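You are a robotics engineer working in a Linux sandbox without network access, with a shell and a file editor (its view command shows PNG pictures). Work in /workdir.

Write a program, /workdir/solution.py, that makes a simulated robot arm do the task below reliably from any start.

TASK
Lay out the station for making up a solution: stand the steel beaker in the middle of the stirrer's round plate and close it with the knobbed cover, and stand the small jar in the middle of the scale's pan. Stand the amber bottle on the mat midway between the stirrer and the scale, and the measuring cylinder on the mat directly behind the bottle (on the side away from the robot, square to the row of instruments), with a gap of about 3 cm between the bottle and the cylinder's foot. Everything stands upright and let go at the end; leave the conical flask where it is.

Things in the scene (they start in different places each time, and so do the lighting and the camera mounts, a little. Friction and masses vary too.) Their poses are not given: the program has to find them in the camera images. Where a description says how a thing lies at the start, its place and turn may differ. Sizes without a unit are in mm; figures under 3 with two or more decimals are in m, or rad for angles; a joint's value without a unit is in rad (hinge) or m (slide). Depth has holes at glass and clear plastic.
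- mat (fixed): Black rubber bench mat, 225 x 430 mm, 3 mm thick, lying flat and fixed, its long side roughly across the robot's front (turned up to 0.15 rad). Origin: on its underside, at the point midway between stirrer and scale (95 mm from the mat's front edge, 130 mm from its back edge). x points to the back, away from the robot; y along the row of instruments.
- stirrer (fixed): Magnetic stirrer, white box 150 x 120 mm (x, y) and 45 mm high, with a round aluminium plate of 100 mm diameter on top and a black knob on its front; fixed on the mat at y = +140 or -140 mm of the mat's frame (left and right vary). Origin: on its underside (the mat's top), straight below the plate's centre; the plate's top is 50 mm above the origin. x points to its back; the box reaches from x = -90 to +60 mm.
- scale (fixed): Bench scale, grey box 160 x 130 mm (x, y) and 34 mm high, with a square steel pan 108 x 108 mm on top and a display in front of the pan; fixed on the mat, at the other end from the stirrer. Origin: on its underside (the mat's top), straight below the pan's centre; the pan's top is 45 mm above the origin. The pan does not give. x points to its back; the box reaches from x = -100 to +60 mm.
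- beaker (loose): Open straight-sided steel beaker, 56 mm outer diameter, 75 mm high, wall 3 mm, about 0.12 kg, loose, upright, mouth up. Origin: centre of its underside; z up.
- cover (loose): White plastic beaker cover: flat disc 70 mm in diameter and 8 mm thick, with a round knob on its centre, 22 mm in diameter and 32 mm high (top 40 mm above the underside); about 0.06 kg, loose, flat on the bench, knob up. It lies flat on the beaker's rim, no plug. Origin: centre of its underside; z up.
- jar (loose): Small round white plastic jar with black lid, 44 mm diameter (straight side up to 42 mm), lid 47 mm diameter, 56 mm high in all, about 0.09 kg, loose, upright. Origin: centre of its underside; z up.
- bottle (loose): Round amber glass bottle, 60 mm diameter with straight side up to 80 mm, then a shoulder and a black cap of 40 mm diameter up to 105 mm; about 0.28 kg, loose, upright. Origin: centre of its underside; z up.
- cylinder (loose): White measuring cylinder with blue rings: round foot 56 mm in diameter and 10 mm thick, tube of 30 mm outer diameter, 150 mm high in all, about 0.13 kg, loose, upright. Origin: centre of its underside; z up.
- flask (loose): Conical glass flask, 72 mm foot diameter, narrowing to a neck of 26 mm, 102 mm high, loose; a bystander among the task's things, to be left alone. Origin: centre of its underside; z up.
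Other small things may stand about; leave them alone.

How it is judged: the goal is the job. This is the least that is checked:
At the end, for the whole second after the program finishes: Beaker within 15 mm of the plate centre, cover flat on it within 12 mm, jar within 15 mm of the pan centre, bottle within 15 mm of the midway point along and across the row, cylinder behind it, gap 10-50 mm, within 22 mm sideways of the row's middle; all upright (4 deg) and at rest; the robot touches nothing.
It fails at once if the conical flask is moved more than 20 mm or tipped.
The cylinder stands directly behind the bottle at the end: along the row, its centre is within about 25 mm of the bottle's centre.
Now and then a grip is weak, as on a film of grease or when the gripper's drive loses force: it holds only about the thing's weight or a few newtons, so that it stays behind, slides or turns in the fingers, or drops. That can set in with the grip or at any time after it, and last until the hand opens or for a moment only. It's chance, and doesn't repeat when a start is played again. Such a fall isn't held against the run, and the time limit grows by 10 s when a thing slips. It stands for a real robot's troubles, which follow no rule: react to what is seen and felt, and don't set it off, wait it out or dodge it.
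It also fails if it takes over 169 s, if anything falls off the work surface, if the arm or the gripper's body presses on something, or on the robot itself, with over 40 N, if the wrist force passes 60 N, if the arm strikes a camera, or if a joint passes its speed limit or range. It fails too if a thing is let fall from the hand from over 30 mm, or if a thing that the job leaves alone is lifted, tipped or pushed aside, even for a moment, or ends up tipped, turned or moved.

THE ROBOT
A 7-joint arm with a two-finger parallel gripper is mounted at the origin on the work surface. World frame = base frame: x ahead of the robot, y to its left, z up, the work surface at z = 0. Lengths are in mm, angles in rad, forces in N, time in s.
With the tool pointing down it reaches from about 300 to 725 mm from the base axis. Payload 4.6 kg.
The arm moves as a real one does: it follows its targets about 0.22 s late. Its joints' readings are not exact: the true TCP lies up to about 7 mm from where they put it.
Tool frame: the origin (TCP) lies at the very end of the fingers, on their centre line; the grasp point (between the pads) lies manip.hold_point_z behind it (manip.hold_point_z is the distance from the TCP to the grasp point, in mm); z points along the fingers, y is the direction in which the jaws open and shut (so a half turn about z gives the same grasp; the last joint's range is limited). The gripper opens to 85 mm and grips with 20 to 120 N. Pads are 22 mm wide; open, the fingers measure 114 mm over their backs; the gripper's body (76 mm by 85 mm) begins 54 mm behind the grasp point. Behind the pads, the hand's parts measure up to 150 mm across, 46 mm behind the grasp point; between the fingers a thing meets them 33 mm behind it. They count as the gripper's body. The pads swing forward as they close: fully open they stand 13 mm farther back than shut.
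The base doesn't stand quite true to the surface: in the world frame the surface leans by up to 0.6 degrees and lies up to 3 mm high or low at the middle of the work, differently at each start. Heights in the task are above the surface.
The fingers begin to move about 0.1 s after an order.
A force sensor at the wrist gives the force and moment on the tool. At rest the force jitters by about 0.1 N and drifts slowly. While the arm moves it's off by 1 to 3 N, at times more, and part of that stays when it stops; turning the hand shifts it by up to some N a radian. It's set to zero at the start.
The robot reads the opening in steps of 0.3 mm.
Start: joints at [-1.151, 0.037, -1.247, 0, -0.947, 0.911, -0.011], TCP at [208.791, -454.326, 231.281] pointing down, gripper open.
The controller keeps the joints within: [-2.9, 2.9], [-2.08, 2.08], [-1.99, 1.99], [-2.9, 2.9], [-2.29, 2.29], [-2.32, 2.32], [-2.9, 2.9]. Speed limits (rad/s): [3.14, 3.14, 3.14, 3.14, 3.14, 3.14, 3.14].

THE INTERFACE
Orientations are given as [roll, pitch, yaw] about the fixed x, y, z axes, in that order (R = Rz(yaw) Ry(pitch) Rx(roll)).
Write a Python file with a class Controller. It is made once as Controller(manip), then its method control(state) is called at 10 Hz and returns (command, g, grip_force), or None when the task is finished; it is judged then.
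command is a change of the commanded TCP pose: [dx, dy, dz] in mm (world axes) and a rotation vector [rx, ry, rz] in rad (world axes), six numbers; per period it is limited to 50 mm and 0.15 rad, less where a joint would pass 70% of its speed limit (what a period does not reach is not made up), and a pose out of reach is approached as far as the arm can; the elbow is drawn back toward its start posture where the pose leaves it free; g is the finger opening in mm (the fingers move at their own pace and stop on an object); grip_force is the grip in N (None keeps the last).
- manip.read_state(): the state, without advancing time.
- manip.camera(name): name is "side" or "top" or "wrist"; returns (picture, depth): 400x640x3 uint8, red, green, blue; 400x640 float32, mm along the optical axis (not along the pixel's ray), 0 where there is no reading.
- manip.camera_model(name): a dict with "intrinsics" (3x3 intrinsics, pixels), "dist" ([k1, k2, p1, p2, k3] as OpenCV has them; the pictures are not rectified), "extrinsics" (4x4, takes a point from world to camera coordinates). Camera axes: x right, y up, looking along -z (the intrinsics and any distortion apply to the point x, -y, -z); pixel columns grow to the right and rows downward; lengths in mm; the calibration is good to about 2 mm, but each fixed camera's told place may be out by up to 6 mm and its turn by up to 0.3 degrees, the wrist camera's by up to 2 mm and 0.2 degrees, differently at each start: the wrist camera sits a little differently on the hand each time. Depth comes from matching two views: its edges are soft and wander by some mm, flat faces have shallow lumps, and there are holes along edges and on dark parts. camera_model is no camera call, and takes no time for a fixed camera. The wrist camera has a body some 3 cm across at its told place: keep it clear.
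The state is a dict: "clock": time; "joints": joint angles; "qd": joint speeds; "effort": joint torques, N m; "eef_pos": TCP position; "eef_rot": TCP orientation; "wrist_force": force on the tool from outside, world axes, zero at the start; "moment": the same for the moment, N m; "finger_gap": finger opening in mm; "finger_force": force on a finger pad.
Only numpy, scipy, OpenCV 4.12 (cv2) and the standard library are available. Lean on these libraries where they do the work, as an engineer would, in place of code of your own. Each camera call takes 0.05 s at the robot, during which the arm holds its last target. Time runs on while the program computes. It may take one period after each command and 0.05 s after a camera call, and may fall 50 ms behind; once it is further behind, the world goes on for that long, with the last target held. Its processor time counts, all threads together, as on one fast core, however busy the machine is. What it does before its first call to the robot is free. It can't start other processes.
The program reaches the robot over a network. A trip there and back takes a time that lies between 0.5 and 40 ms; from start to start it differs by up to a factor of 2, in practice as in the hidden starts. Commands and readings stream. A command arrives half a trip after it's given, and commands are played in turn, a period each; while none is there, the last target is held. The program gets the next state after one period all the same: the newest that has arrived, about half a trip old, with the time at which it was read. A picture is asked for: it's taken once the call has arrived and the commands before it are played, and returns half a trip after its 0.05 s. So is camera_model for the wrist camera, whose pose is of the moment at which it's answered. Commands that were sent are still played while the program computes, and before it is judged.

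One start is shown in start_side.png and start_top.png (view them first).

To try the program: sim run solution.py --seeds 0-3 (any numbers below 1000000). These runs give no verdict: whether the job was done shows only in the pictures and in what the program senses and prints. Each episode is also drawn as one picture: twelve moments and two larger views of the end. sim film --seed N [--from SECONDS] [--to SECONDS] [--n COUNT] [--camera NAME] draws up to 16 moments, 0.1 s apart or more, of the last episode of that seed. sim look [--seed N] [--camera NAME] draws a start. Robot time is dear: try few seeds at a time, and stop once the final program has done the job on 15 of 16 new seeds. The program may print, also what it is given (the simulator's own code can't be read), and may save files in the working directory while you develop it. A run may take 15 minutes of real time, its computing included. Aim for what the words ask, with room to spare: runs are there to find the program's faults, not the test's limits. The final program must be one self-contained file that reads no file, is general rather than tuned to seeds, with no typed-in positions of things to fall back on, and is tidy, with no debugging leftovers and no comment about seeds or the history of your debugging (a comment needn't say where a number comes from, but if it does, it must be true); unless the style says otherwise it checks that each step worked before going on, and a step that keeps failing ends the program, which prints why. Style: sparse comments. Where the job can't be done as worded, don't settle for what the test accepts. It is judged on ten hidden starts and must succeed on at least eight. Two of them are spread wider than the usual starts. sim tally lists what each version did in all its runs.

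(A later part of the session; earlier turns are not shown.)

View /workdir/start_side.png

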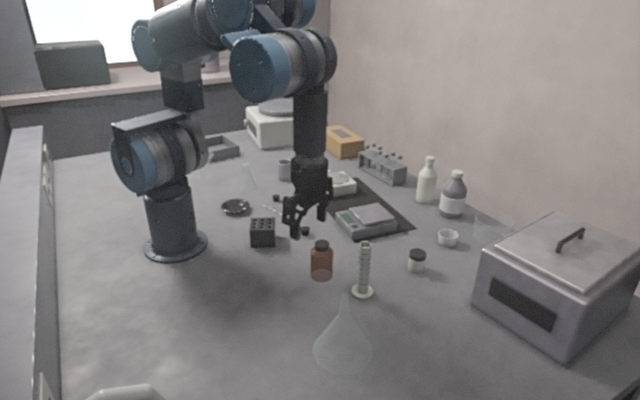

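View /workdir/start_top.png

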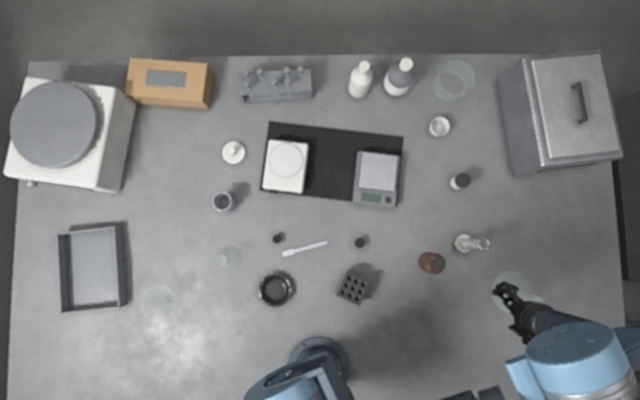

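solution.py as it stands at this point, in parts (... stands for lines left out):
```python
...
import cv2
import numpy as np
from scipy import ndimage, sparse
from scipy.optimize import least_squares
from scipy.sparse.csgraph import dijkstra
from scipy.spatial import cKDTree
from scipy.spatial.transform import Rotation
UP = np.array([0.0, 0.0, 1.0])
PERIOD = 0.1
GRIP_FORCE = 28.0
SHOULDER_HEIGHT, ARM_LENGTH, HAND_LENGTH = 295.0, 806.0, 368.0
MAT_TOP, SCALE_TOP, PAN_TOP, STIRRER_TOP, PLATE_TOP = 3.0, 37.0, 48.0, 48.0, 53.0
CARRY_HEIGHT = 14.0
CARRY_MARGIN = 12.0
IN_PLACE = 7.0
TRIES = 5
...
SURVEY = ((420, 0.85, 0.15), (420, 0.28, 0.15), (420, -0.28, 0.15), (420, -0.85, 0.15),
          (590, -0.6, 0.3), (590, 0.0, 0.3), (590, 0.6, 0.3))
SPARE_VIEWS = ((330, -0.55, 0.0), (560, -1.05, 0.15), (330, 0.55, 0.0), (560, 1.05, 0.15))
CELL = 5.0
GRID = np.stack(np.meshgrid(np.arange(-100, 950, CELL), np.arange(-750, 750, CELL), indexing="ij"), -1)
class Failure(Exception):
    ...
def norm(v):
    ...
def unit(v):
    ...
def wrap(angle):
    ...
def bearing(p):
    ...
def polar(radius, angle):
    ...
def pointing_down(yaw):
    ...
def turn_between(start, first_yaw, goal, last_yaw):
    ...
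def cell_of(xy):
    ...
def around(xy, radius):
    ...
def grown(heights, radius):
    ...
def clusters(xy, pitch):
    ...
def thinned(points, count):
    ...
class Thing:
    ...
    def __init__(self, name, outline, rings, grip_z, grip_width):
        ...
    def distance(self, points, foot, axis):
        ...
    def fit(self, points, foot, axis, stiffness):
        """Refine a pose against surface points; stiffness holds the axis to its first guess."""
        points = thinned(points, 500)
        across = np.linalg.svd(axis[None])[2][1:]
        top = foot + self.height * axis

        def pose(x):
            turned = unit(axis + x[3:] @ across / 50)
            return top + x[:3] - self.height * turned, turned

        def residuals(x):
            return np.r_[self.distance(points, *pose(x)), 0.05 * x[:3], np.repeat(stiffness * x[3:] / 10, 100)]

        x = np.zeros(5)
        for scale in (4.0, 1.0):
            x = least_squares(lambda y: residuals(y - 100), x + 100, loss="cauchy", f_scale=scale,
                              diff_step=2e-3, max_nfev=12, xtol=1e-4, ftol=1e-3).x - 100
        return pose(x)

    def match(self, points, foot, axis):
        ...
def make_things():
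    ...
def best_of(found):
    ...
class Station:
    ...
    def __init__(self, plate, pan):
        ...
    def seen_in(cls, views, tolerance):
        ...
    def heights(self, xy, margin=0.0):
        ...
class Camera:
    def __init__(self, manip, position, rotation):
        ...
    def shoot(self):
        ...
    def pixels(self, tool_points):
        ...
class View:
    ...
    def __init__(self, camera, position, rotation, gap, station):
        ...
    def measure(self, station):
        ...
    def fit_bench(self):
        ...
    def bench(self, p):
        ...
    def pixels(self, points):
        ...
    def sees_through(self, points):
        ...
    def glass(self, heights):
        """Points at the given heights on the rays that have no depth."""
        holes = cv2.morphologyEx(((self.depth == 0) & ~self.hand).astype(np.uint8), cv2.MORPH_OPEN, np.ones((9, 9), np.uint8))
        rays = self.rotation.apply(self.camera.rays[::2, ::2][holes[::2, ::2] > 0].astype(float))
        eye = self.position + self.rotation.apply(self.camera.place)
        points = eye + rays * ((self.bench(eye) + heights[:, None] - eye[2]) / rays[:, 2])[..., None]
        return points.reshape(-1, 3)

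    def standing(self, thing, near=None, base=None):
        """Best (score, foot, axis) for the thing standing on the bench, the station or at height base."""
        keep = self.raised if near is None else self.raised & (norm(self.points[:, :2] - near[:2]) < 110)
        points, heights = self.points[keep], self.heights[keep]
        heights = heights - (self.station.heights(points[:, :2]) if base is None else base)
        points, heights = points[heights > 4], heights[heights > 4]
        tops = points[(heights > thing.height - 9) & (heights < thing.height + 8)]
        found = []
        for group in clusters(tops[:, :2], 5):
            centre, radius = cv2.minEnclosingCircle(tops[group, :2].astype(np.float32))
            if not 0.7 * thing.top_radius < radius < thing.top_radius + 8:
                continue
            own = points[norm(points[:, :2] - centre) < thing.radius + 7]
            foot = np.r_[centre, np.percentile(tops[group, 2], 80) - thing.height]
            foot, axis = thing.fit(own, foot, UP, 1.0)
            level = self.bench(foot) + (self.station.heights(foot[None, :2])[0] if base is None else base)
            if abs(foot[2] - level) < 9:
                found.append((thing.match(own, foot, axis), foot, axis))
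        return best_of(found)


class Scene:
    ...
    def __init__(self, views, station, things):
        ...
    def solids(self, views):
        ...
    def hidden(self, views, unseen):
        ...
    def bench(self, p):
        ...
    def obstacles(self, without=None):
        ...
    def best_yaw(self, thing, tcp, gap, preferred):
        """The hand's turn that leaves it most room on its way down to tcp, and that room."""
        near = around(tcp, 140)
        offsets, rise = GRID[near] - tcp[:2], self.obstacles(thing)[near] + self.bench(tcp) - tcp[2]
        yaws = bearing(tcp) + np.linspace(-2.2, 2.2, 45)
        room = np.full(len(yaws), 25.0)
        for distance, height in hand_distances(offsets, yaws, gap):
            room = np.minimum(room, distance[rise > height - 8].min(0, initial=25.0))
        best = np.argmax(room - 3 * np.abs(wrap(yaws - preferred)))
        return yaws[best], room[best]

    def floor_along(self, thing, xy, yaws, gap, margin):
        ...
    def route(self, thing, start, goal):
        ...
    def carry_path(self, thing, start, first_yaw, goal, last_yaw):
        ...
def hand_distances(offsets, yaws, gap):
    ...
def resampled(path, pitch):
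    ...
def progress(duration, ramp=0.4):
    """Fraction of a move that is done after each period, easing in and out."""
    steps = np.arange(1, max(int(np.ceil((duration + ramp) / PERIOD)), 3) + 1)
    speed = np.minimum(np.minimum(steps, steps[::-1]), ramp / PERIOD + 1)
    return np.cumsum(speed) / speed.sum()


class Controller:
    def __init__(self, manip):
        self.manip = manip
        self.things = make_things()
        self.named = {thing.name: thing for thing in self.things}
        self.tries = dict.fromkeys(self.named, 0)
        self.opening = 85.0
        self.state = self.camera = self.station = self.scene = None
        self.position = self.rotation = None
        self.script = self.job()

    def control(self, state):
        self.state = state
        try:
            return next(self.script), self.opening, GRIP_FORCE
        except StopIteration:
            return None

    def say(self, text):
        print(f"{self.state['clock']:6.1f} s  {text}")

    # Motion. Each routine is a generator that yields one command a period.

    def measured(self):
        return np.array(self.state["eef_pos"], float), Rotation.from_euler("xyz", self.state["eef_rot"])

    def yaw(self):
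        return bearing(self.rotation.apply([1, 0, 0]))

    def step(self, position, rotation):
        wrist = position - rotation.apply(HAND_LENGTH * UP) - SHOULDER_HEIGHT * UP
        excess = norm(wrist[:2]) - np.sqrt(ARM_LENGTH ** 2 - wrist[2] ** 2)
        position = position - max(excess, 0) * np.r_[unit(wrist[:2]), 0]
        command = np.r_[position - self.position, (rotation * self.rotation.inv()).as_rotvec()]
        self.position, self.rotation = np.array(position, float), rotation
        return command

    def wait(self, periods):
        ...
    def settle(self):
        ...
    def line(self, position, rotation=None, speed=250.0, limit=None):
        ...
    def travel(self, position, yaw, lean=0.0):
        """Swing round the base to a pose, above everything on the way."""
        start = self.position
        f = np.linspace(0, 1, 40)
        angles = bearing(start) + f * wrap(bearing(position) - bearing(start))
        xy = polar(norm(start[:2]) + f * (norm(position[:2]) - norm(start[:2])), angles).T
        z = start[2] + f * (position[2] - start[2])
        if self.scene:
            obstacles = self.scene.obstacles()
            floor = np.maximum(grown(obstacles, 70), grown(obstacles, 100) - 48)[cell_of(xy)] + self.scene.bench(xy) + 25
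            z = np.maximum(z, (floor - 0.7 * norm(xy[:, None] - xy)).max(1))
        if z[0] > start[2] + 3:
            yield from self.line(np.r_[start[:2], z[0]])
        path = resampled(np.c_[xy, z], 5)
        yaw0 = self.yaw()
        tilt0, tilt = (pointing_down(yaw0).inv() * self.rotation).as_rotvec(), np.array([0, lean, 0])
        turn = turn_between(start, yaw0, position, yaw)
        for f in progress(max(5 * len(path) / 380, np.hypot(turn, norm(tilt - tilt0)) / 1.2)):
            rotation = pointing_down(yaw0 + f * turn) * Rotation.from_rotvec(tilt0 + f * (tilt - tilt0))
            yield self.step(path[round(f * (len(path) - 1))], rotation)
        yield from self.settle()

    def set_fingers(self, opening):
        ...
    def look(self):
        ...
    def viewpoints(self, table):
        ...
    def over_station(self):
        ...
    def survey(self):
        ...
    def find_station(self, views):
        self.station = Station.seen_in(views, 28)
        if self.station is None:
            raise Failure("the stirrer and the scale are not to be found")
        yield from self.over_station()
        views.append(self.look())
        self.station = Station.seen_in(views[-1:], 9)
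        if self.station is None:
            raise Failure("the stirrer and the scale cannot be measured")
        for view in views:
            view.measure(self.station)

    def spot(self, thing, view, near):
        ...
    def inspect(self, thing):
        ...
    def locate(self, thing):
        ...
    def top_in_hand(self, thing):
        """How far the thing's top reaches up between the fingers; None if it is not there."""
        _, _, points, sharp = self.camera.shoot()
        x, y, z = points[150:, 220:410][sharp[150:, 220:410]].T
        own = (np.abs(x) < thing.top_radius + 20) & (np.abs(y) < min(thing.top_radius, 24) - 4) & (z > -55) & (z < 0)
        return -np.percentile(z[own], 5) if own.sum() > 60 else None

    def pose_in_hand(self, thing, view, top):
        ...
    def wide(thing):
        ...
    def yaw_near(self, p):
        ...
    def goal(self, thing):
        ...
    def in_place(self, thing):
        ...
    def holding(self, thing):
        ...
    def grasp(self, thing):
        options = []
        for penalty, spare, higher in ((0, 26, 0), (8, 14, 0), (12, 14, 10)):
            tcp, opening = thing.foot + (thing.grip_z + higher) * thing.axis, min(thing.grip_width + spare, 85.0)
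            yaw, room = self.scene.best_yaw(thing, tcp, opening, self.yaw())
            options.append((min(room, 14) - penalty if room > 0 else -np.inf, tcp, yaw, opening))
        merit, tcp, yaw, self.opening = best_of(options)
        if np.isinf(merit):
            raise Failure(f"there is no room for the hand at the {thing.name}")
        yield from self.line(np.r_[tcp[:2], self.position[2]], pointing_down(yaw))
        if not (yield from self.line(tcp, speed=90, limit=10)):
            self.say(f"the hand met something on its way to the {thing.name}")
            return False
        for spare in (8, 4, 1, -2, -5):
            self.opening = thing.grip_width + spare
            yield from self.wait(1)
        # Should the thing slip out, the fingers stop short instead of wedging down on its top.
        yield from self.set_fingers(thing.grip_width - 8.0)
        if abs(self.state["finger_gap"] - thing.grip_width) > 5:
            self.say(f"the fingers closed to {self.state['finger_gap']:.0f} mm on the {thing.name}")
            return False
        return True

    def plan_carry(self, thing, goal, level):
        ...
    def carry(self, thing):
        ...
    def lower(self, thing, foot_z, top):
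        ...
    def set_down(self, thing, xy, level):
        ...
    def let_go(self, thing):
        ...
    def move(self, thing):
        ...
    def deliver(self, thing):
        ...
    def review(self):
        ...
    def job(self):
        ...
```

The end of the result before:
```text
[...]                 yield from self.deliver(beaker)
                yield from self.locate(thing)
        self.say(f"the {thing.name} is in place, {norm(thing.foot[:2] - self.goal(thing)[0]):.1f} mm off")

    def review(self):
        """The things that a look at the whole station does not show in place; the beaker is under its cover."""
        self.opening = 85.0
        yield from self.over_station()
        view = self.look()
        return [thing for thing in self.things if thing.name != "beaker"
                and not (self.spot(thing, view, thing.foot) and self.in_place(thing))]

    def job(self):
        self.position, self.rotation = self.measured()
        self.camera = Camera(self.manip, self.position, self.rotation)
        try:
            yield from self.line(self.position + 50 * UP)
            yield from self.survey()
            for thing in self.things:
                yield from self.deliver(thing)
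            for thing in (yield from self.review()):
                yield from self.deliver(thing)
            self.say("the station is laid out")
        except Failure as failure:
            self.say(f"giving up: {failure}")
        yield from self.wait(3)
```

```bash
cd /workdir; python3 - <<'E'
s=open('solution.py').read()
def rep(a,b):
    global s
    assert a in s,a
    s=s.replace(a,b)
rep("3 * np.abs(wrap(yaws - preferred)))","3 * np.abs(turn_between(tcp, preferred, tcp, yaws)))")
rep('''        yield from self.line(np.r_[tcp[:2], self.position[2]], pointing_down(yaw))
''','''        above = np.r_[tcp[:2], self.position[2]]
        if abs(turn_between(tcp, self.yaw(), tcp, yaw)) > 1:
            yield from self.travel(above, yaw)
        else:
            yield from self.line(above, pointing_down(yaw))
''')
rep('''        self.station = Station.seen_in(views, 28)
        if self.station is None:
''','''        guesses = (Station.seen_in(some, 28) for some in [views] + [[view] for view in views])
        self.station = next(filter(None, guesses), None)
        if self.station is None:
''')
rep('''        x = np.zeros(5)
        for scale''','''        # The offset turns the solver's relative difference step into one of 0.2 mm.
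        x = np.zeros(5)
        for scale''')
rep('''        holes = cv2.morphologyEx(((self.depth == 0) & ~self.hand).astype(np.uint8), cv2.MORPH_OPEN, np.ones((9, 9), np.uint8))
''','''        holes = ((self.depth == 0) & ~self.hand).astype(np.uint8)
        holes = cv2.morphologyEx(holes, cv2.MORPH_OPEN, np.ones((9, 9), np.uint8))
''')
rep('''            floor = np.maximum(grown(obstacles, 70), grown(obstacles, 100) - 48)[cell_of(xy)] + self.scene.bench(xy) + 25
''','''            floor = np.maximum(grown(obstacles, 70), grown(obstacles, 100) - 48)[cell_of(xy)]
            floor = floor + self.scene.bench(xy) + 25
''')
rep('''        """Best (score, foot, axis) for the thing standing on the bench, the station or at height base."""''','''        """Best (score, foot, axis) for the thing standing on the bench or the station, or at height base."""''')
rep('''    def step(self, position, rotation):
''','''    def step(self, position, rotation):
        """The command that leads to a pose, drawn in to what the arm can reach."""
''')
rep('''    # Motion. Each routine is a generator that yields one command a period.''','''    # Motion. Routines that take time are generators yielding one command a period.''')
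open('solution.py','w').write(s)
E
awk 'length>120{print FILENAME":"NR}' solution.py; wc -l solution.py; sed -n 170,400p solution.py; sim run solution.py --seeds 100-107
```

```text
solution.py:299
795 solution.py
            corners = cv2.boxPoints(cv2.minAreaRect(tops[group].astype(np.float32))).astype(float)
            short, long = sorted((corners[1] - corners[0], corners[2] - corners[1]), key=norm)
            size = np.array([norm(short), norm(long)])
            if np.abs(size - [121, 151]).max() < tolerance:
                plates.append(corners.mean(0) + 15 * unit(long) * np.sign(long[0]))
            if np.abs(size - 109).max() < tolerance:
                pans.append(corners.mean(0))
        pairs = [(abs(norm(plate - pan) - 280), plate, pan) for plate in plates for pan in pans]
        error, plate, pan = min(pairs, key=lambda pair: pair[0], default=(np.inf, None, None))
        return cls(plate, pan) if error < tolerance else None

    def heights(self, xy, margin=0.0):
        x, y = (xy - self.middle) @ self.back, (xy - self.middle) @ self.row
        out = np.zeros(x.shape, np.float32)
        for x0, x1, y0, half, top in ((-95, 130, 0, 215, MAT_TOP), (-100, 60, -140, 65, SCALE_TOP),
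                                      (-54, 54, -140, 54, PAN_TOP), (-90, 60, 140, 60, STIRRER_TOP)):
            out[(x > x0 - margin) & (x < x1 + margin) & (np.abs(y - y0) < half + margin)] = top
        out[np.hypot(x, y - 140) < 50 + margin] = PLATE_TOP
        return out


class Camera:
    def __init__(self, manip, position, rotation):
        self.manip = manip
        model = manip.camera_model("wrist")
        self.intrinsics, self.dist = np.array(model["intrinsics"]), np.array(model["dist"])
        pixels = np.stack(np.meshgrid(np.arange(640.0), np.arange(400.0)), -1).reshape(-1, 1, 2)
        xy = cv2.undistortPoints(pixels, self.intrinsics, self.dist).reshape(400, 640, 2)
        rays = np.dstack([xy[..., 0], -xy[..., 1], -np.ones((400, 640))])
        pose = np.linalg.inv(model["extrinsics"])
        self.turn = rotation.inv().as_matrix() @ pose[:3, :3]
        self.place = rotation.inv().apply(pose[:3, 3] - position)
        self.rays = (rays @ self.turn.T).astype(np.float32)

    def shoot(self):
        """Colour, depth, points in the tool frame, and where the depth is not smeared over an edge."""
        colour, depth = self.manip.camera("wrist")
        box = np.ones((3, 3), np.uint8)
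        spread = cv2.dilate(depth, box) - cv2.erode(np.where(depth > 0, depth, np.float32(1e4)), box)
        points = self.rays * depth[..., None] + self.place.astype(np.float32)
        return colour, depth, points, (depth > 0) & (spread < 20)

    def pixels(self, tool_points):
        q = (tool_points - self.place) @ self.turn
        depth = -q[:, 2]
        xy = q[:, :2] * [1, -1] / np.maximum(depth, 1)[:, None]
        xy *= 1 + self.dist[0] * np.minimum(norm(xy) ** 2, 3)[:, None]
        u, v = np.rint(xy * self.intrinsics[0, 0] + self.intrinsics[:2, 2]).astype(int).T
        inside = (u >= 0) & (u < 640) & (v >= 0) & (v < 400)
        return v.clip(0, 399), u.clip(0, 639), depth, inside


class View:
    """One picture from a standing arm: world points without the hand, and the bench's plane."""

    def __init__(self, camera, position, rotation, gap, station):
        self.camera, self.position, self.rotation = camera, position, rotation
        self.colour, self.depth, tool, sharp = camera.shoot()
        x, y, z = np.moveaxis(tool, -1, 0)
        hand = (self.depth > 0) & ((z < -55) | (z < 2) & (np.abs(x) < 18) & (np.abs(y) > gap / 2 - 1))
        self.hand = cv2.dilate(hand.astype(np.uint8), np.ones((9, 9), np.uint8)) > 0
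        self.points = tool[sharp & ~self.hand] @ rotation.as_matrix().T + position
        self.measure(station)

    def measure(self, station):
        self.station = station
        self.plane = self.fit_bench()
        self.heights = self.points[:, 2] - self.bench(self.points)
        self.raised = self.heights > 4.5 + (station.heights(self.points[:, :2], 5) if station else 0)

    def fit_bench(self):
        low = thinned(self.points[np.abs(self.points[:, 2]) < 25], 5000)
        if len(low) < 200:
            raise Failure("the wrist camera does not see the bench")
        z = low[:, 2] - (self.station.heights(low[:, :2]) if self.station else 0)
        terms = np.c_[low[:, :2], np.ones(len(low))]
        plane = np.array([0, 0, np.median(z)])
        for band in (10, 5, 3, 2, 1.5, 1.5):
            near = np.abs(terms @ plane - z) < band
            plane = np.linalg.lstsq(terms[near], z[near], rcond=None)[0]
        return plane

    def bench(self, p):
        return p[..., :2] @ self.plane[:2] + self.plane[2]

    def pixels(self, points):
        return self.camera.pixels((points - self.position) @ self.rotation.as_matrix())

    def sees_through(self, points):
        v, u, depth, inside = self.pixels(points)
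        clear = cv2.morphologyEx(self.depth, cv2.MORPH_CLOSE, np.ones((3, 3), np.uint8))
        clear = cv2.erode(clear, np.ones((5, 5), np.uint8))
        return inside & ~self.hand[v, u] & (clear[v, u] > depth + 2)

    def glass(self, heights):
        """Points at the given heights on the rays that have no depth."""
        holes = ((self.depth == 0) & ~self.hand).astype(np.uint8)
        holes = cv2.morphologyEx(holes, cv2.MORPH_OPEN, np.ones((9, 9), np.uint8))
        rays = self.rotation.apply(self.camera.rays[::2, ::2][holes[::2, ::2] > 0].astype(float))
        eye = self.position + self.rotation.apply(self.camera.place)
        points = eye + rays * ((self.bench(eye) + heights[:, None] - eye[2]) / rays[:, 2])[..., None]
        return points.reshape(-1, 3)

    def standing(self, thing, near=None, base=None):
        """Best (score, foot, axis) for the thing standing on the bench or the station, or at height base."""
        keep = self.raised if near is None else self.raised & (norm(self.points[:, :2] - near[:2]) < 110)
        points, heights = self.points[keep], self.heights[keep]
        heights = heights - (self.station.heights(points[:, :2]) if base is None else base)
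        points, heights = points[heights > 4], heights[heights > 4]
        tops = points[(heights > thing.height - 9) & (heights < thing.height + 8)]
        found = []
        for group in clusters(tops[:, :2], 5):
            centre, radius = cv2.minEnclosingCircle(tops[group, :2].astype(np.float32))
            if not 0.7 * thing.top_radius < radius < thing.top_radius + 8:
                continue
            own = points[norm(points[:, :2] - centre) < thing.radius + 7]
            foot = np.r_[centre, np.percentile(tops[group, 2], 80) - thing.height]
            foot, axis = thing.fit(own, foot, UP, 1.0)
            level = self.bench(foot) + (self.station.heights(foot[None, :2])[0] if base is None else base)
            if abs(foot[2] - level) < 9:
                found.append((thing.match(own, foot, axis), foot, axis))
        return best_of(found)


class Scene:
    """Heights above the bench of all that stays put; glass and unseen places count as solid."""

    def __init__(self, views, station, things):
        self.station, self.things = station, things
        samples = np.array([polar(r, bearing(v.position)) for v in views for r in norm(v.position[:2]) + np.array([-50, 150])])
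        levels = [views[i // 2].bench(p) for i, p in enumerate(samples)]
        self.plane = np.linalg.lstsq(np.c_[samples, np.ones(len(samples))], levels, rcond=None)[0]
        self.ground = station.heights(GRID)
        solid, unseen = self.solids(views)
        fixed = np.maximum(solid, self.hidden(views, unseen & (self.ground == 0)))
        for thing in things:
            fixed[around(thing.foot, thing.radius + 14)] = 0
            # Patches that lie wholly beside the thing are its own blurred edge or shadow.
            labels = ndimage.label(fixed > 0)[0]
            fixed[~np.isin(labels, labels[~around(thing.foot, thing.radius + 32)])] = 0
        self.fixed = np.maximum(fixed, self.ground)

    def solids(self, views):
        points = np.vstack([np.c_[view.points[:, :2], view.heights] for view in views])
        shape = self.ground.shape
        cells = np.ravel_multi_index(cell_of(points), shape)
        above = points[:, 2] - self.station.heights(GRID, 7).flat[cells]
        count = np.bincount(cells, minlength=self.ground.size)
        tallest = np.zeros(self.ground.size)
        np.maximum.at(tallest, cells, points[:, 2])
        real = np.bincount(cells, above > 1.8, self.ground.size) > 0.4 * count
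        real = ndimage.binary_opening(real.reshape(shape), np.ones((2, 2)))
        return np.where(real, np.maximum(tallest.reshape(shape), 8), 0).astype(np.float32), count.reshape(shape) == 0

    def hidden(self, views, unseen):
        """Height of the space, standing on the bench, that no view sees through."""
        heights = np.arange(5, 170, 10)
        xy = GRID[unseen & around(np.zeros(2), 850)]
        points = np.vstack([np.c_[xy, self.bench(xy) + h] for h in heights] + [view.glass(heights) for view in views])
        points = points[norm(points[:, :2]) < 900]
        for view in views:
            points = points[~view.sees_through(points)]
        voxels = np.zeros(self.ground.shape + heights.shape, bool)
        layer = ((points[:, 2] - self.bench(points)) // 10).astype(int).clip(0, len(heights) - 1)
        voxels[(*cell_of(points), layer)] = True
        labels = ndimage.label(voxels)[0]
        voxels &= np.isin(labels, labels[self.station.heights(GRID, 7) <= MAT_TOP, 0])
        return (voxels * (heights + 5)).max(-1).astype(np.float32)

    def bench(self, p):
        return p[..., :2] @ self.plane[:2] + self.plane[2]

    def obstacles(self, without=None):
        out = self.fixed.copy()
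        for thing in self.things:
            if thing is not without:
                base = thing.foot[2] - self.bench(thing.foot)
                for radius, height in ((thing.radius, thing.shoulder), (thing.top_radius, thing.height)):
                    out = np.maximum(out, np.float32(base + height) * around(thing.foot, radius + 3))
        return out

    def best_yaw(self, thing, tcp, gap, preferred):
        """The hand's turn that leaves it most room on its way down to tcp, and that room."""
        near = around(tcp, 140)
        offsets, rise = GRID[near] - tcp[:2], self.obstacles(thing)[near] + self.bench(tcp) - tcp[2]
        yaws = bearing(tcp) + np.linspace(-2.2, 2.2, 45)
        room = np.full(len(yaws), 25.0)
        for distance, height in hand_distances(offsets, yaws, gap):
            room = np.minimum(room, distance[rise > height - 8].min(0, initial=25.0))
        best = np.argmax(room - 3 * np.abs(turn_between(tcp, preferred, tcp, yaws)))
        return yaws[best], room[best]

    def floor_along(self, thing, xy, yaws, gap, margin):
        """Lowest height of the held thing's foot at each point of a path."""
        offsets = CELL * np.mgrid[-22:23, -22:23].reshape(2, -1).T
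        heights = self.obstacles(thing)[cell_of(xy + offsets[:, None])]
        floor = heights[norm(offsets) < thing.radius + margin].max(0)
        for distance, height in hand_distances(offsets, yaws, gap):
            floor = np.maximum(floor, np.where(distance < margin, heights, 0).max(0) - height - thing.grip_z)
        return floor

    def route(self, thing, start, goal):
        """Ground track for a carried thing: round things rather than over them."""
        obstacles = self.obstacles(thing)
        layers = ((thing.radius, 0), (thing.grip_width / 2 + 17, thing.grip_z),
                  (70, thing.grip_z + 48), (87, thing.grip_z + 122))
        floor = np.maximum.reduce([grown(obstacles, r + CARRY_MARGIN) - z for r, z in layers])
        reach = norm(GRID)
        cost = 1 + (floor + ndimage.gaussian_filter(floor, 2)) / 25 + 20 * ((reach < 340) | (reach > 720))
        cost = cost[::2, ::2]
        index = np.arange(cost.size).reshape(cost.shape)
        inner = index[2:-2, 2:-2].ravel()
        edges = []
        for di, dj in ((0, 1), (1, 0), (1, 1), (1, -1), (1, 2), (2, 1), (1, -2), (2, -1)):
            other = inner + di * cost.shape[1] + dj
            edges.append((np.hypot(di, dj) * (cost.flat[inner] + cost.flat[other]), inner, other))
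        weights, tails, heads = map(np.concatenate, zip(*edges))
        first, last = (index[i // 2, j // 2] for i, j in (cell_of(start), cell_of(goal)))
        graph = sparse.csr_matrix((weights, (tails, heads)), (cost.size, cost.size))
        toward_goal = dijkstra(graph, directed=False, indices=last, return_predecessors=True)[1]
        nodes = [first]
        while nodes[-1] != last:
            nodes.append(toward_goal[nodes[-1]])
        xy = resampled(np.vstack([start[:2], GRID[::2, ::2].reshape(-1, 2)[nodes[1:-1]], goal[:2]]), 4)
        xy = np.pad(xy, ((16, 16), (0, 0)), "reflect", reflect_type="odd")
        return ndimage.gaussian_filter1d(xy, 4, axis=0)[16:-16]

    def carry_path(self, thing, start, first_yaw, goal, last_yaw):
        """Rows of foot position, yaw, and the level at which the thing could be stood there (else nan)."""
        xy = self.route(thing, start, goal)
        steps = np.arange(len(xy))
seed 100: ran (101.57 s, 1.3 s of it while the program computed)
  peaks (forces smoothed over 0.04 s; joint_speed as a share of its limit): {'wrist_N': 22.12, 'joint_speed': 0.27}
  printed:
      33.5 s  the cylinder is in place, 1.1 mm off
      48.8 s  the bottle is in place, 2.3 mm off
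      63.8 s  the beaker is in place, 1.8 mm off
      80.8 s  the jar is in place, 1.5 mm off
      98.3 s  the cover is in place, 1.2 mm off
      99.9 s  the station is laid out
seed 101: ran (114.69 s, 1.3 s of it while the program computed)
  peaks (forces smoothed over 0.04 s; joint_speed as a share of its limit): {'wrist_N': 21.1, 'joint_speed': 0.25}
  printed:
      34.5 s  the cylinder is in place, 1.3 mm off
      51.5 s  the bottle is in place, 1.3 mm off
      68.7 s  the beaker is in place, 1.4 mm off
      77.6 s  the grip on the jar is weak
      95.4 s  the jar is in place, 1.4 mm off
     111.5 s  the cover is in place, 0.8 mm off
     113.0 s  the station is laid out
seed 102: ran (95.75 s, 1.18 s of it while the program computed)
  peaks (forces smoothed over 0.04 s; joint_speed as a share of its limit): {'wrist_N': 23.36, 'joint_speed': 0.24}
  printed:
      33.2 s  the cylinder is in place, 1.3 mm off
      48.5 s  the bottle is in place, 1.9 mm off
      63.3 s  the beaker is in place, 1.7 mm off
      78.2 s  the jar is in place, 1.6 mm off
      92.5 s  the cover is in place, 1.0 mm off
      94.1 s  the station is laid out
seed 103: ran (113.89 s, 1.18 s of it while the program computed)
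  peaks (forces smoothed over 0.04 s; joint_speed as a share of its limit): {'wrist_N': 23.21, 'joint_speed': 0.24}
  printed:
      32.0 s  the cylinder is in place, 0.6 mm off
      50.4 s  the bottle is in place, 2.2 mm off
      55.4 s  the grip on the beaker is weak
      73.7 s  the beaker is in place, 1.8 mm off
      91.8 s  the jar is in place, 1.0 mm off
     110.7 s  the cover is in place, 0.8 mm off
     112.2 s  the station is laid out
seed 104: ran (96.11 s, 1.02 s of it while the program computed)
  peaks (forces smoothed over 0.04 s; joint_speed as a share of its limit): {'wrist_N': 22.21, 'joint_speed': 0.24}
  printed:
      31.4 s  the cylinder is in place, 2.3 mm off
      49.5 s  the bottle is in place, 0.7 mm off
      63.2 s  the beaker is in place, 1.6 mm off
      77.8 s  the jar is in place, 1.7 mm off
      92.9 s  the cover is in place, 1.0 mm off
      94.5 s  the station is laid out
seed 105: ran (102.5 s, 1.09 s of it while the program computed)
  peaks (forces smoothed over 0.04 s; joint_speed as a share of its limit): {'wrist_N': 20.88, 'joint_speed': 0.3}
  printed:
      33.7 s  the cylinder is in place, 2.5 mm off
      51.8 s  the bottle is in place, 2.0 mm off
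      66.6 s  the beaker is in place, 2.1 mm off
      83.1 s  the jar is in place, 1.5 mm off
      99.3 s  the cover is in place, 1.3 mm off
     100.8 s  the station is laid out
seed 106: ran (98.91 s, 1.17 s of it while the program computed)
  peaks (forces smoothed over 0.04 s; joint_speed as a share of its limit): {'wrist_N': 23.31, 'joint_speed': 0.24}
  printed:
      32.1 s  the cylinder is in place, 2.2 mm off
      49.9 s  the bottle is in place, 1.0 mm off
      67.4 s  the beaker is in place, 1.6 mm off
      81.4 s  the jar is in place, 1.3 mm off
      95.6 s  the cover is in place, 1.3 mm off
      97.3 s  the station is laid out
seed 107: ran (103.28 s, 1.28 s of it while the program computed)
  peaks (forces smoothed over 0.04 s; joint_speed as a share of its limit): {'wrist_N': 20.34, 'joint_speed': 0.36}
  printed:
      34.4 s  the cylinder is in place, 1.9 mm off
      49.1 s  the bottle is in place, 1.6 mm off
      66.1 s  the beaker is in place, 2.7 mm off
      82.9 s  the jar is in place, 2.2 mm off
     100.1 s  the cover is in place, 1.3 mm off
     101.6 s  the station is laid out
seed 100 drawn, picture: /workdir/pics/film_39_100.png
seed 101 drawn, picture: /workdir/pics/film_39_101.png
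seed 102 drawn, picture: /workdir/pics/film_39_102.png
seed 103 drawn, picture: /workdir/pics/film_39_103.png
seed 104 drawn, picture: /workdir/pics/film_39_104.png
seed 105 drawn, picture: /workdir/pics/film_39_105.png
seed 106 drawn, picture: /workdir/pics/film_39_106.png
seed 107 drawn, picture: /workdir/pics/film_39_107.png
8 run
```

```bash
cd /workdir; python3 - <<'E'
s=open('solution.py').read()
def rep(a,b):
    global s
    assert a in s,a
    s=s.replace(a,b)
rep('"""Colour, depth, points in','"""Depth, points in')
rep('colour, depth = self.manip.camera("wrist")','depth = self.manip.camera("wrist")[1]')
rep("return colour, depth,","return depth,")
rep("self.colour, self.depth,","self.depth,")
rep("_, _, points, sharp =","_, points, sharp =")
rep('''        samples = np.array([polar(r, bearing(v.position)) for v in views for r in norm(v.position[:2]) + np.array([-50, 150])])
''','''        below = [view.position[:2] for view in views]
        samples = np.array([xy + ahead * unit(xy) for xy in below for ahead in (-50, 150)])
''')
open('solution.py','w').write(s)
E
sim run solution.py --seeds 200-207 > f1.txt; grep -v -e 'in place' -e drawn f1.txt | cut -c1-150; grep -o '[0-9.]* mm off' f1.txt | sort -n | tail -1
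```

```text
seed 200: ran (96.18 s, 1.14 s of it while the program computed)
  peaks (forces smoothed over 0.04 s; joint_speed as a share of its limit): {'wrist_N': 21.58, 'joint_speed': 0.27}
  printed:
      94.5 s  the station is laid out
seed 201: ran (106.85 s, 0.92 s of it while the program computed)
  peaks (forces smoothed over 0.04 s; joint_speed as a share of its limit): {'wrist_N': 20.93, 'joint_speed': 0.24}
  printed:
      37.4 s  the grip on the bottle is weak
     105.2 s  the station is laid out
seed 202: ran (97.46 s, 1.23 s of it while the program computed)
  peaks (forces smoothed over 0.04 s; joint_speed as a share of its limit): {'wrist_N': 18.34, 'joint_speed': 0.24}
  printed:
      95.8 s  the station is laid out
seed 203: ran (99.62 s, 1.17 s of it while the program computed)
  peaks (forces smoothed over 0.04 s; joint_speed as a share of its limit): {'wrist_N': 21.68, 'joint_speed': 0.24}
  printed:
      98.0 s  the station is laid out
seed 204: ran (103.27 s, 1.03 s of it while the program computed)
  peaks (forces smoothed over 0.04 s; joint_speed as a share of its limit): {'wrist_N': 19.22, 'joint_speed': 0.24}
  printed:
     101.6 s  the station is laid out
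seed 205: ran (101.92 s, 1.34 s of it while the program computed)
  peaks (forces smoothed over 0.04 s; joint_speed as a share of its limit): {'wrist_N': 20.17, 'joint_speed': 0.24}
  printed:
     100.3 s  the station is laid out
seed 206: ran (117.02 s, 1.26 s of it while the program computed)
  peaks (forces smoothed over 0.04 s; joint_speed as a share of its limit): {'wrist_N': 24.38, 'joint_speed': 0.24}
  printed:
      56.5 s  the grip on the beaker is weak
      67.2 s  the grip on the beaker is weak
     115.4 s  the station is laid out
seed 207: ran (110.87 s, 1.13 s of it while the program computed)
  peaks (forces smoothed over 0.04 s; joint_speed as a share of its limit): {'wrist_N': 20.05, 'joint_speed': 0.32}
  printed:
      74.8 s  the grip on the jar is weak
     109.2 s  the station is laid out
8 run
2.4 mm off
```

```bash
cd /workdir; sim run solution.py --seeds 208-215 > f2.txt; grep -v -e 'in place' -e drawn f2.txt | cut -c1-150; grep -o '[0-9.]* mm off' f2.txt | sort -n | tail -1; python3 - <<'E'
import re,cv2,numpy as np
fs=re.findall(r'picture: (\S+)',open('f1.txt').read()+open('f2.txt').read())
ims=[cv2.imread(f)[675:] for f in fs]
for k in (0,1):
    I=[cv2.resize(i,None,fx=.8,fy=.8) for i in ims[8*k:8*k+8]]
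    cv2.imwrite('ab'[k]+'.png',np.vstack([np.hstack(I[i:i+2]) for i in range(0,8,2)]))
E
sim tally
```

View /workdir/a.png

View /workdir/b.png

```text
seed 208: ran (108.97 s, 1.12 s of it while the program computed)
  peaks (forces smoothed over 0.04 s; joint_speed as a share of its limit): {'wrist_N': 21.74, 'joint_speed': 0.25}
  printed:
      74.3 s  the grip on the jar is weak
     107.3 s  the station is laid out
seed 209: ran (111.17 s, 1.32 s of it while the program computed)
  peaks (forces smoothed over 0.04 s; joint_speed as a share of its limit): {'wrist_N': 21.32, 'joint_speed': 0.24}
  printed:
      70.5 s  the grip on the jar is weak
     109.5 s  the station is laid out
seed 210: ran (114.97 s, 1.15 s of it while the program computed)
  peaks (forces smoothed over 0.04 s; joint_speed as a share of its limit): {'wrist_N': 21.59, 'joint_speed': 0.27}
  printed:
      38.5 s  the grip on the bottle is weak
      91.7 s  the grip on the cover is weak
     113.3 s  the station is laid out
seed 211: ran (106.37 s, 1.23 s of it while the program computed)
  peaks (forces smoothed over 0.04 s; joint_speed as a share of its limit): {'wrist_N': 24.02, 'joint_speed': 0.38}
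  printed:
     104.7 s  the station is laid out
seed 212: ran (97.07 s, 1.08 s of it while the program computed)
  peaks (forces smoothed over 0.04 s; joint_speed as a share of its limit): {'wrist_N': 22.85, 'joint_speed': 0.26}
  printed:
      95.4 s  the station is laid out
seed 213: ran (99.3 s, 1.02 s of it while the program computed)
  peaks (forces smoothed over 0.04 s; joint_speed as a share of its limit): {'wrist_N': 22.69, 'joint_speed': 0.31}
  printed:
      97.6 s  the station is laid out
seed 214: ran (103.35 s, 1.08 s of it while the program computed)
  peaks (forces smoothed over 0.04 s; joint_speed as a share of its limit): {'wrist_N': 24.08, 'joint_speed': 0.24}
  printed:
     101.7 s  the station is laid out
seed 215: ran (109.49 s, 1.18 s of it while the program computed)
  peaks (forces smoothed over 0.04 s; joint_speed as a share of its limit): {'wrist_N': 24.19, 'joint_speed': 0.24}
  printed:
      37.8 s  the grip on the bottle is weak
     107.8 s  the station is laid out
8 run
2.2 mm off
version 1, probe.py: 1 runs, on seeds 0; peak wrist force 0 N, highest fall 0 mm, largest shift of a thing to be left alone 0 mm
version 2, probe2.py: 6 runs, on seeds 0-5; peak wrist force 1 N, highest fall 0 mm, largest shift of a thing to be left alone 0 mm
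version 3, dev.py: 2 runs, on seeds 0-1; peak wrist force 18 N, highest fall 0 mm, largest shift of a thing to be left alone 0 mm
version 4, dev.py: 4 runs, on seeds 2-5; peak wrist force 20 N, highest fall 0 mm, largest shift of a thing to be left alone 0 mm
version 5, dev.py: 8 runs, on seeds 6-13; peak wrist force 47 N, highest fall 0 mm, largest shift of a thing to be left alone 0 mm
version 6, dev.py: 6 runs, on seeds 14-19; peak wrist force 24 N, highest fall 0 mm, largest shift of a thing to be left alone 0 mm
version 7, dev.py: 4 runs, on seeds 20-23; peak wrist force 57 N, highest fall 47 mm, largest shift of a thing to be left alone 0 mm
version 8, solution.py: 8 runs, on seeds 100-107; peak wrist force 23 N, highest fall 0 mm, largest shift of a thing to be left alone 0 mm
version 9, solution.py as it stands: 16 runs, on seeds 200-215; peak wrist force 24 N, highest fall 0 mm, largest shift of a thing to be left alone 0 mm
```

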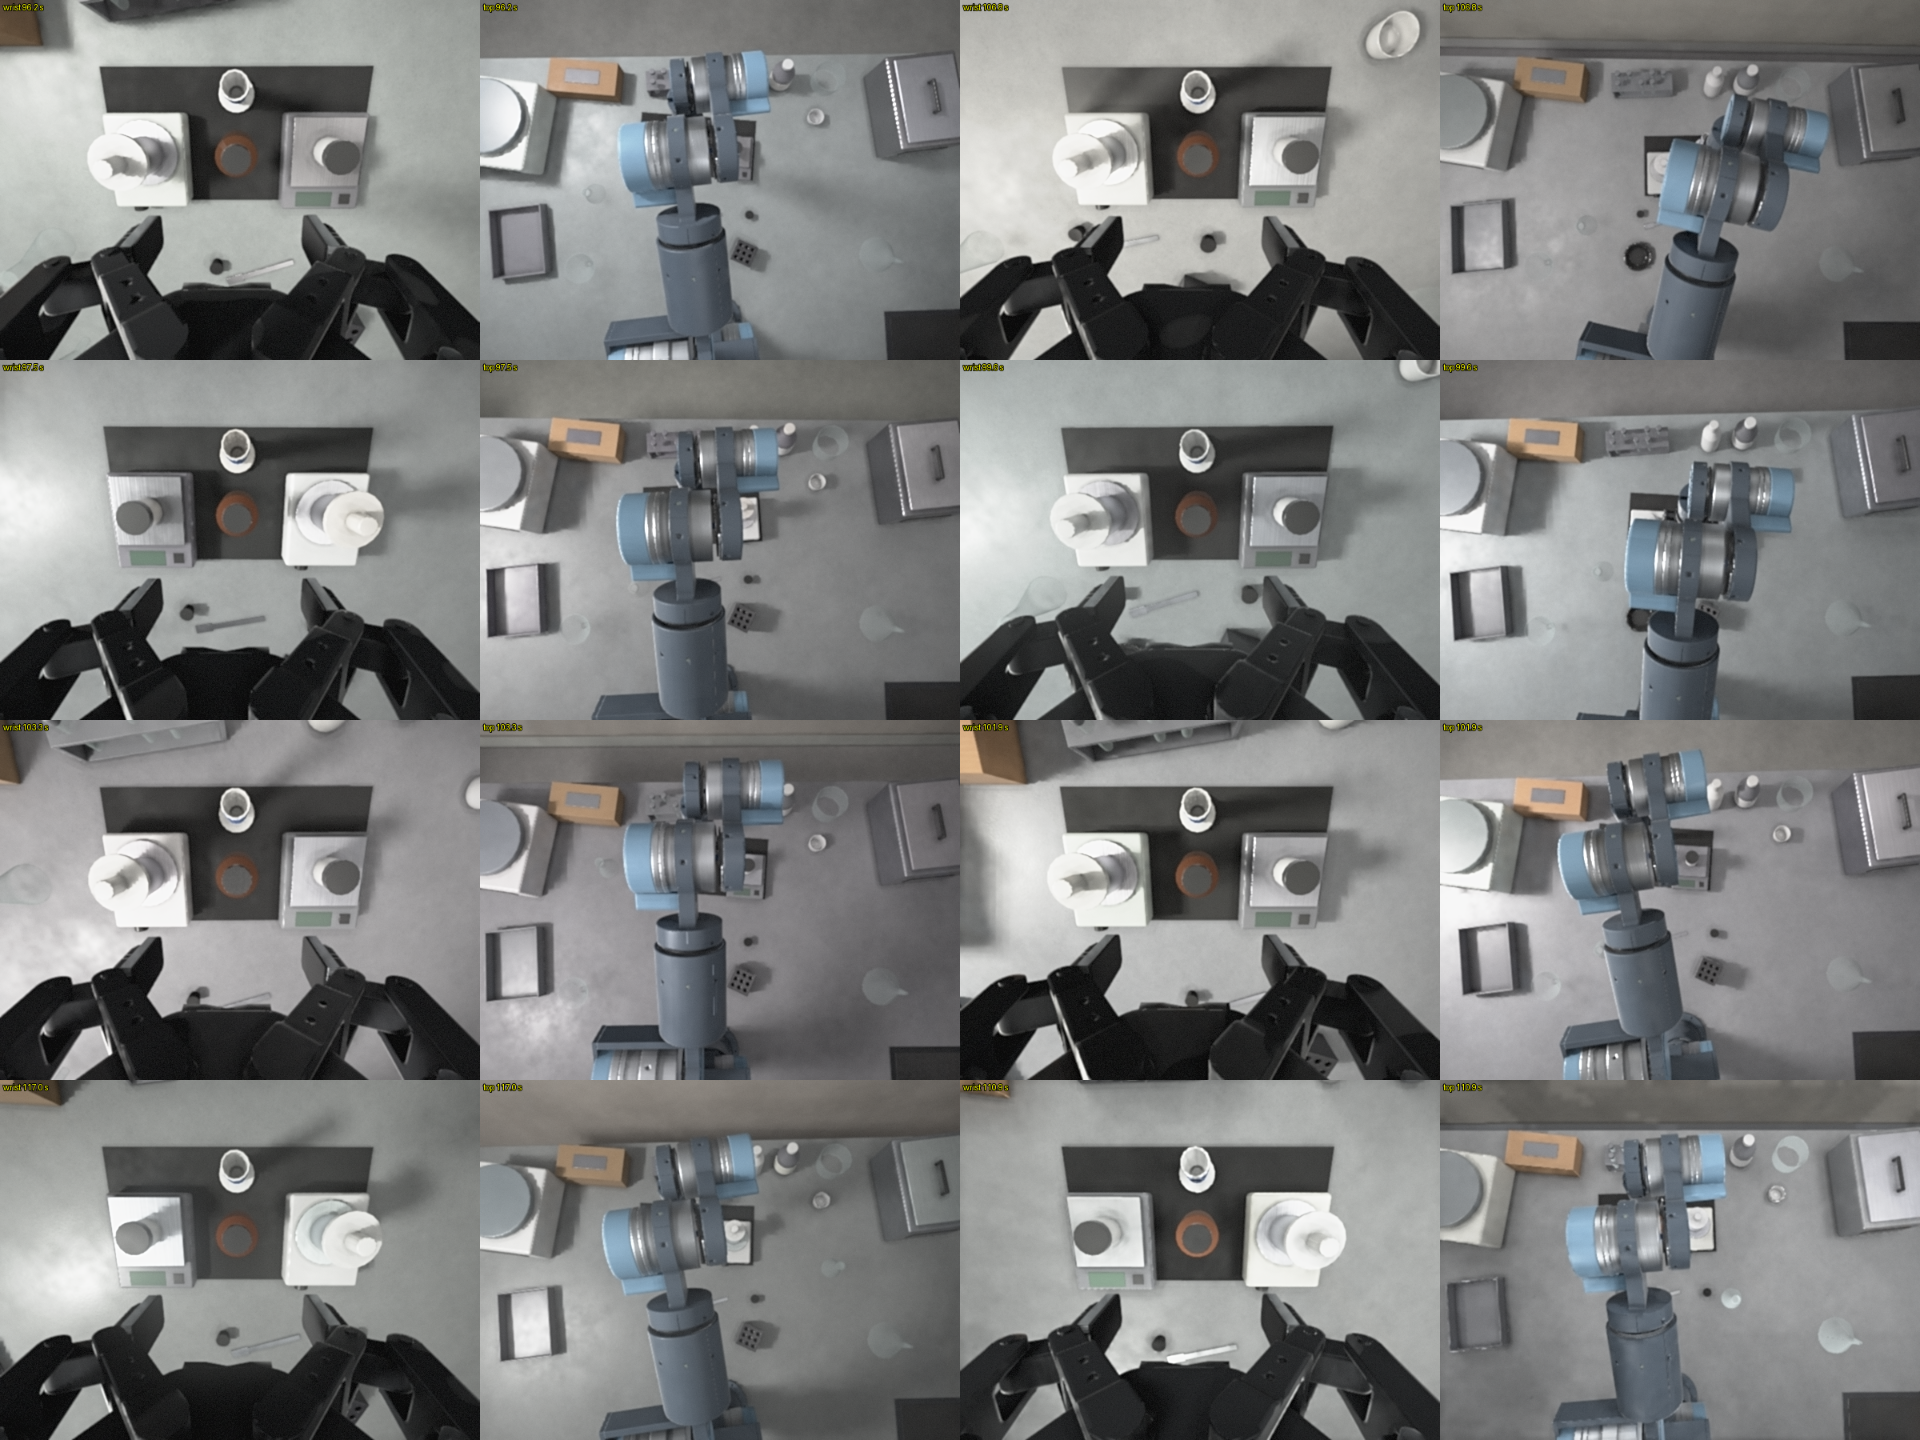

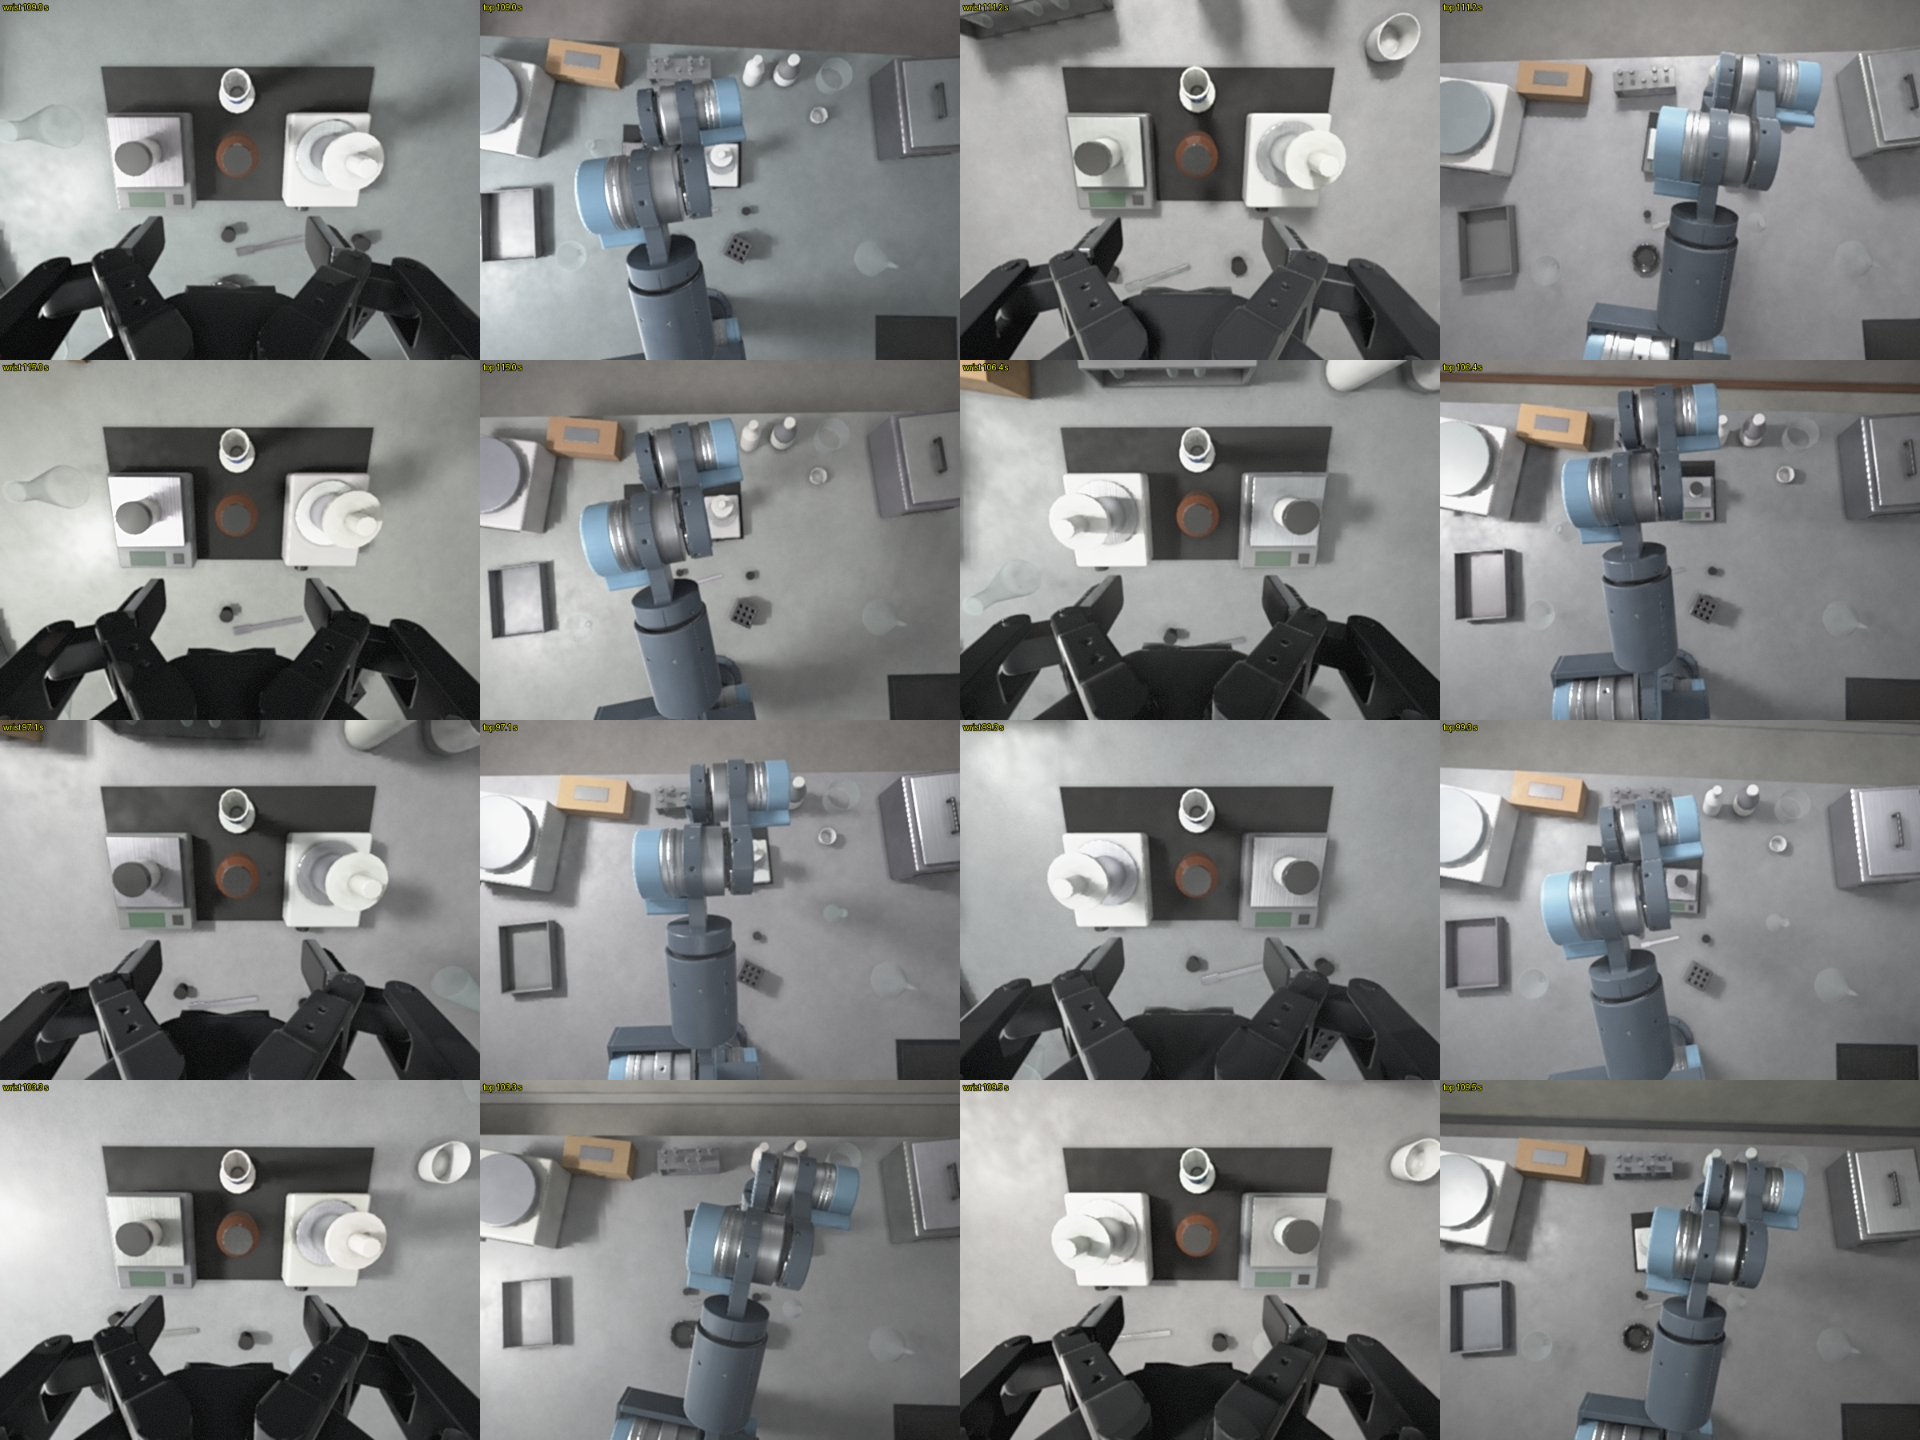

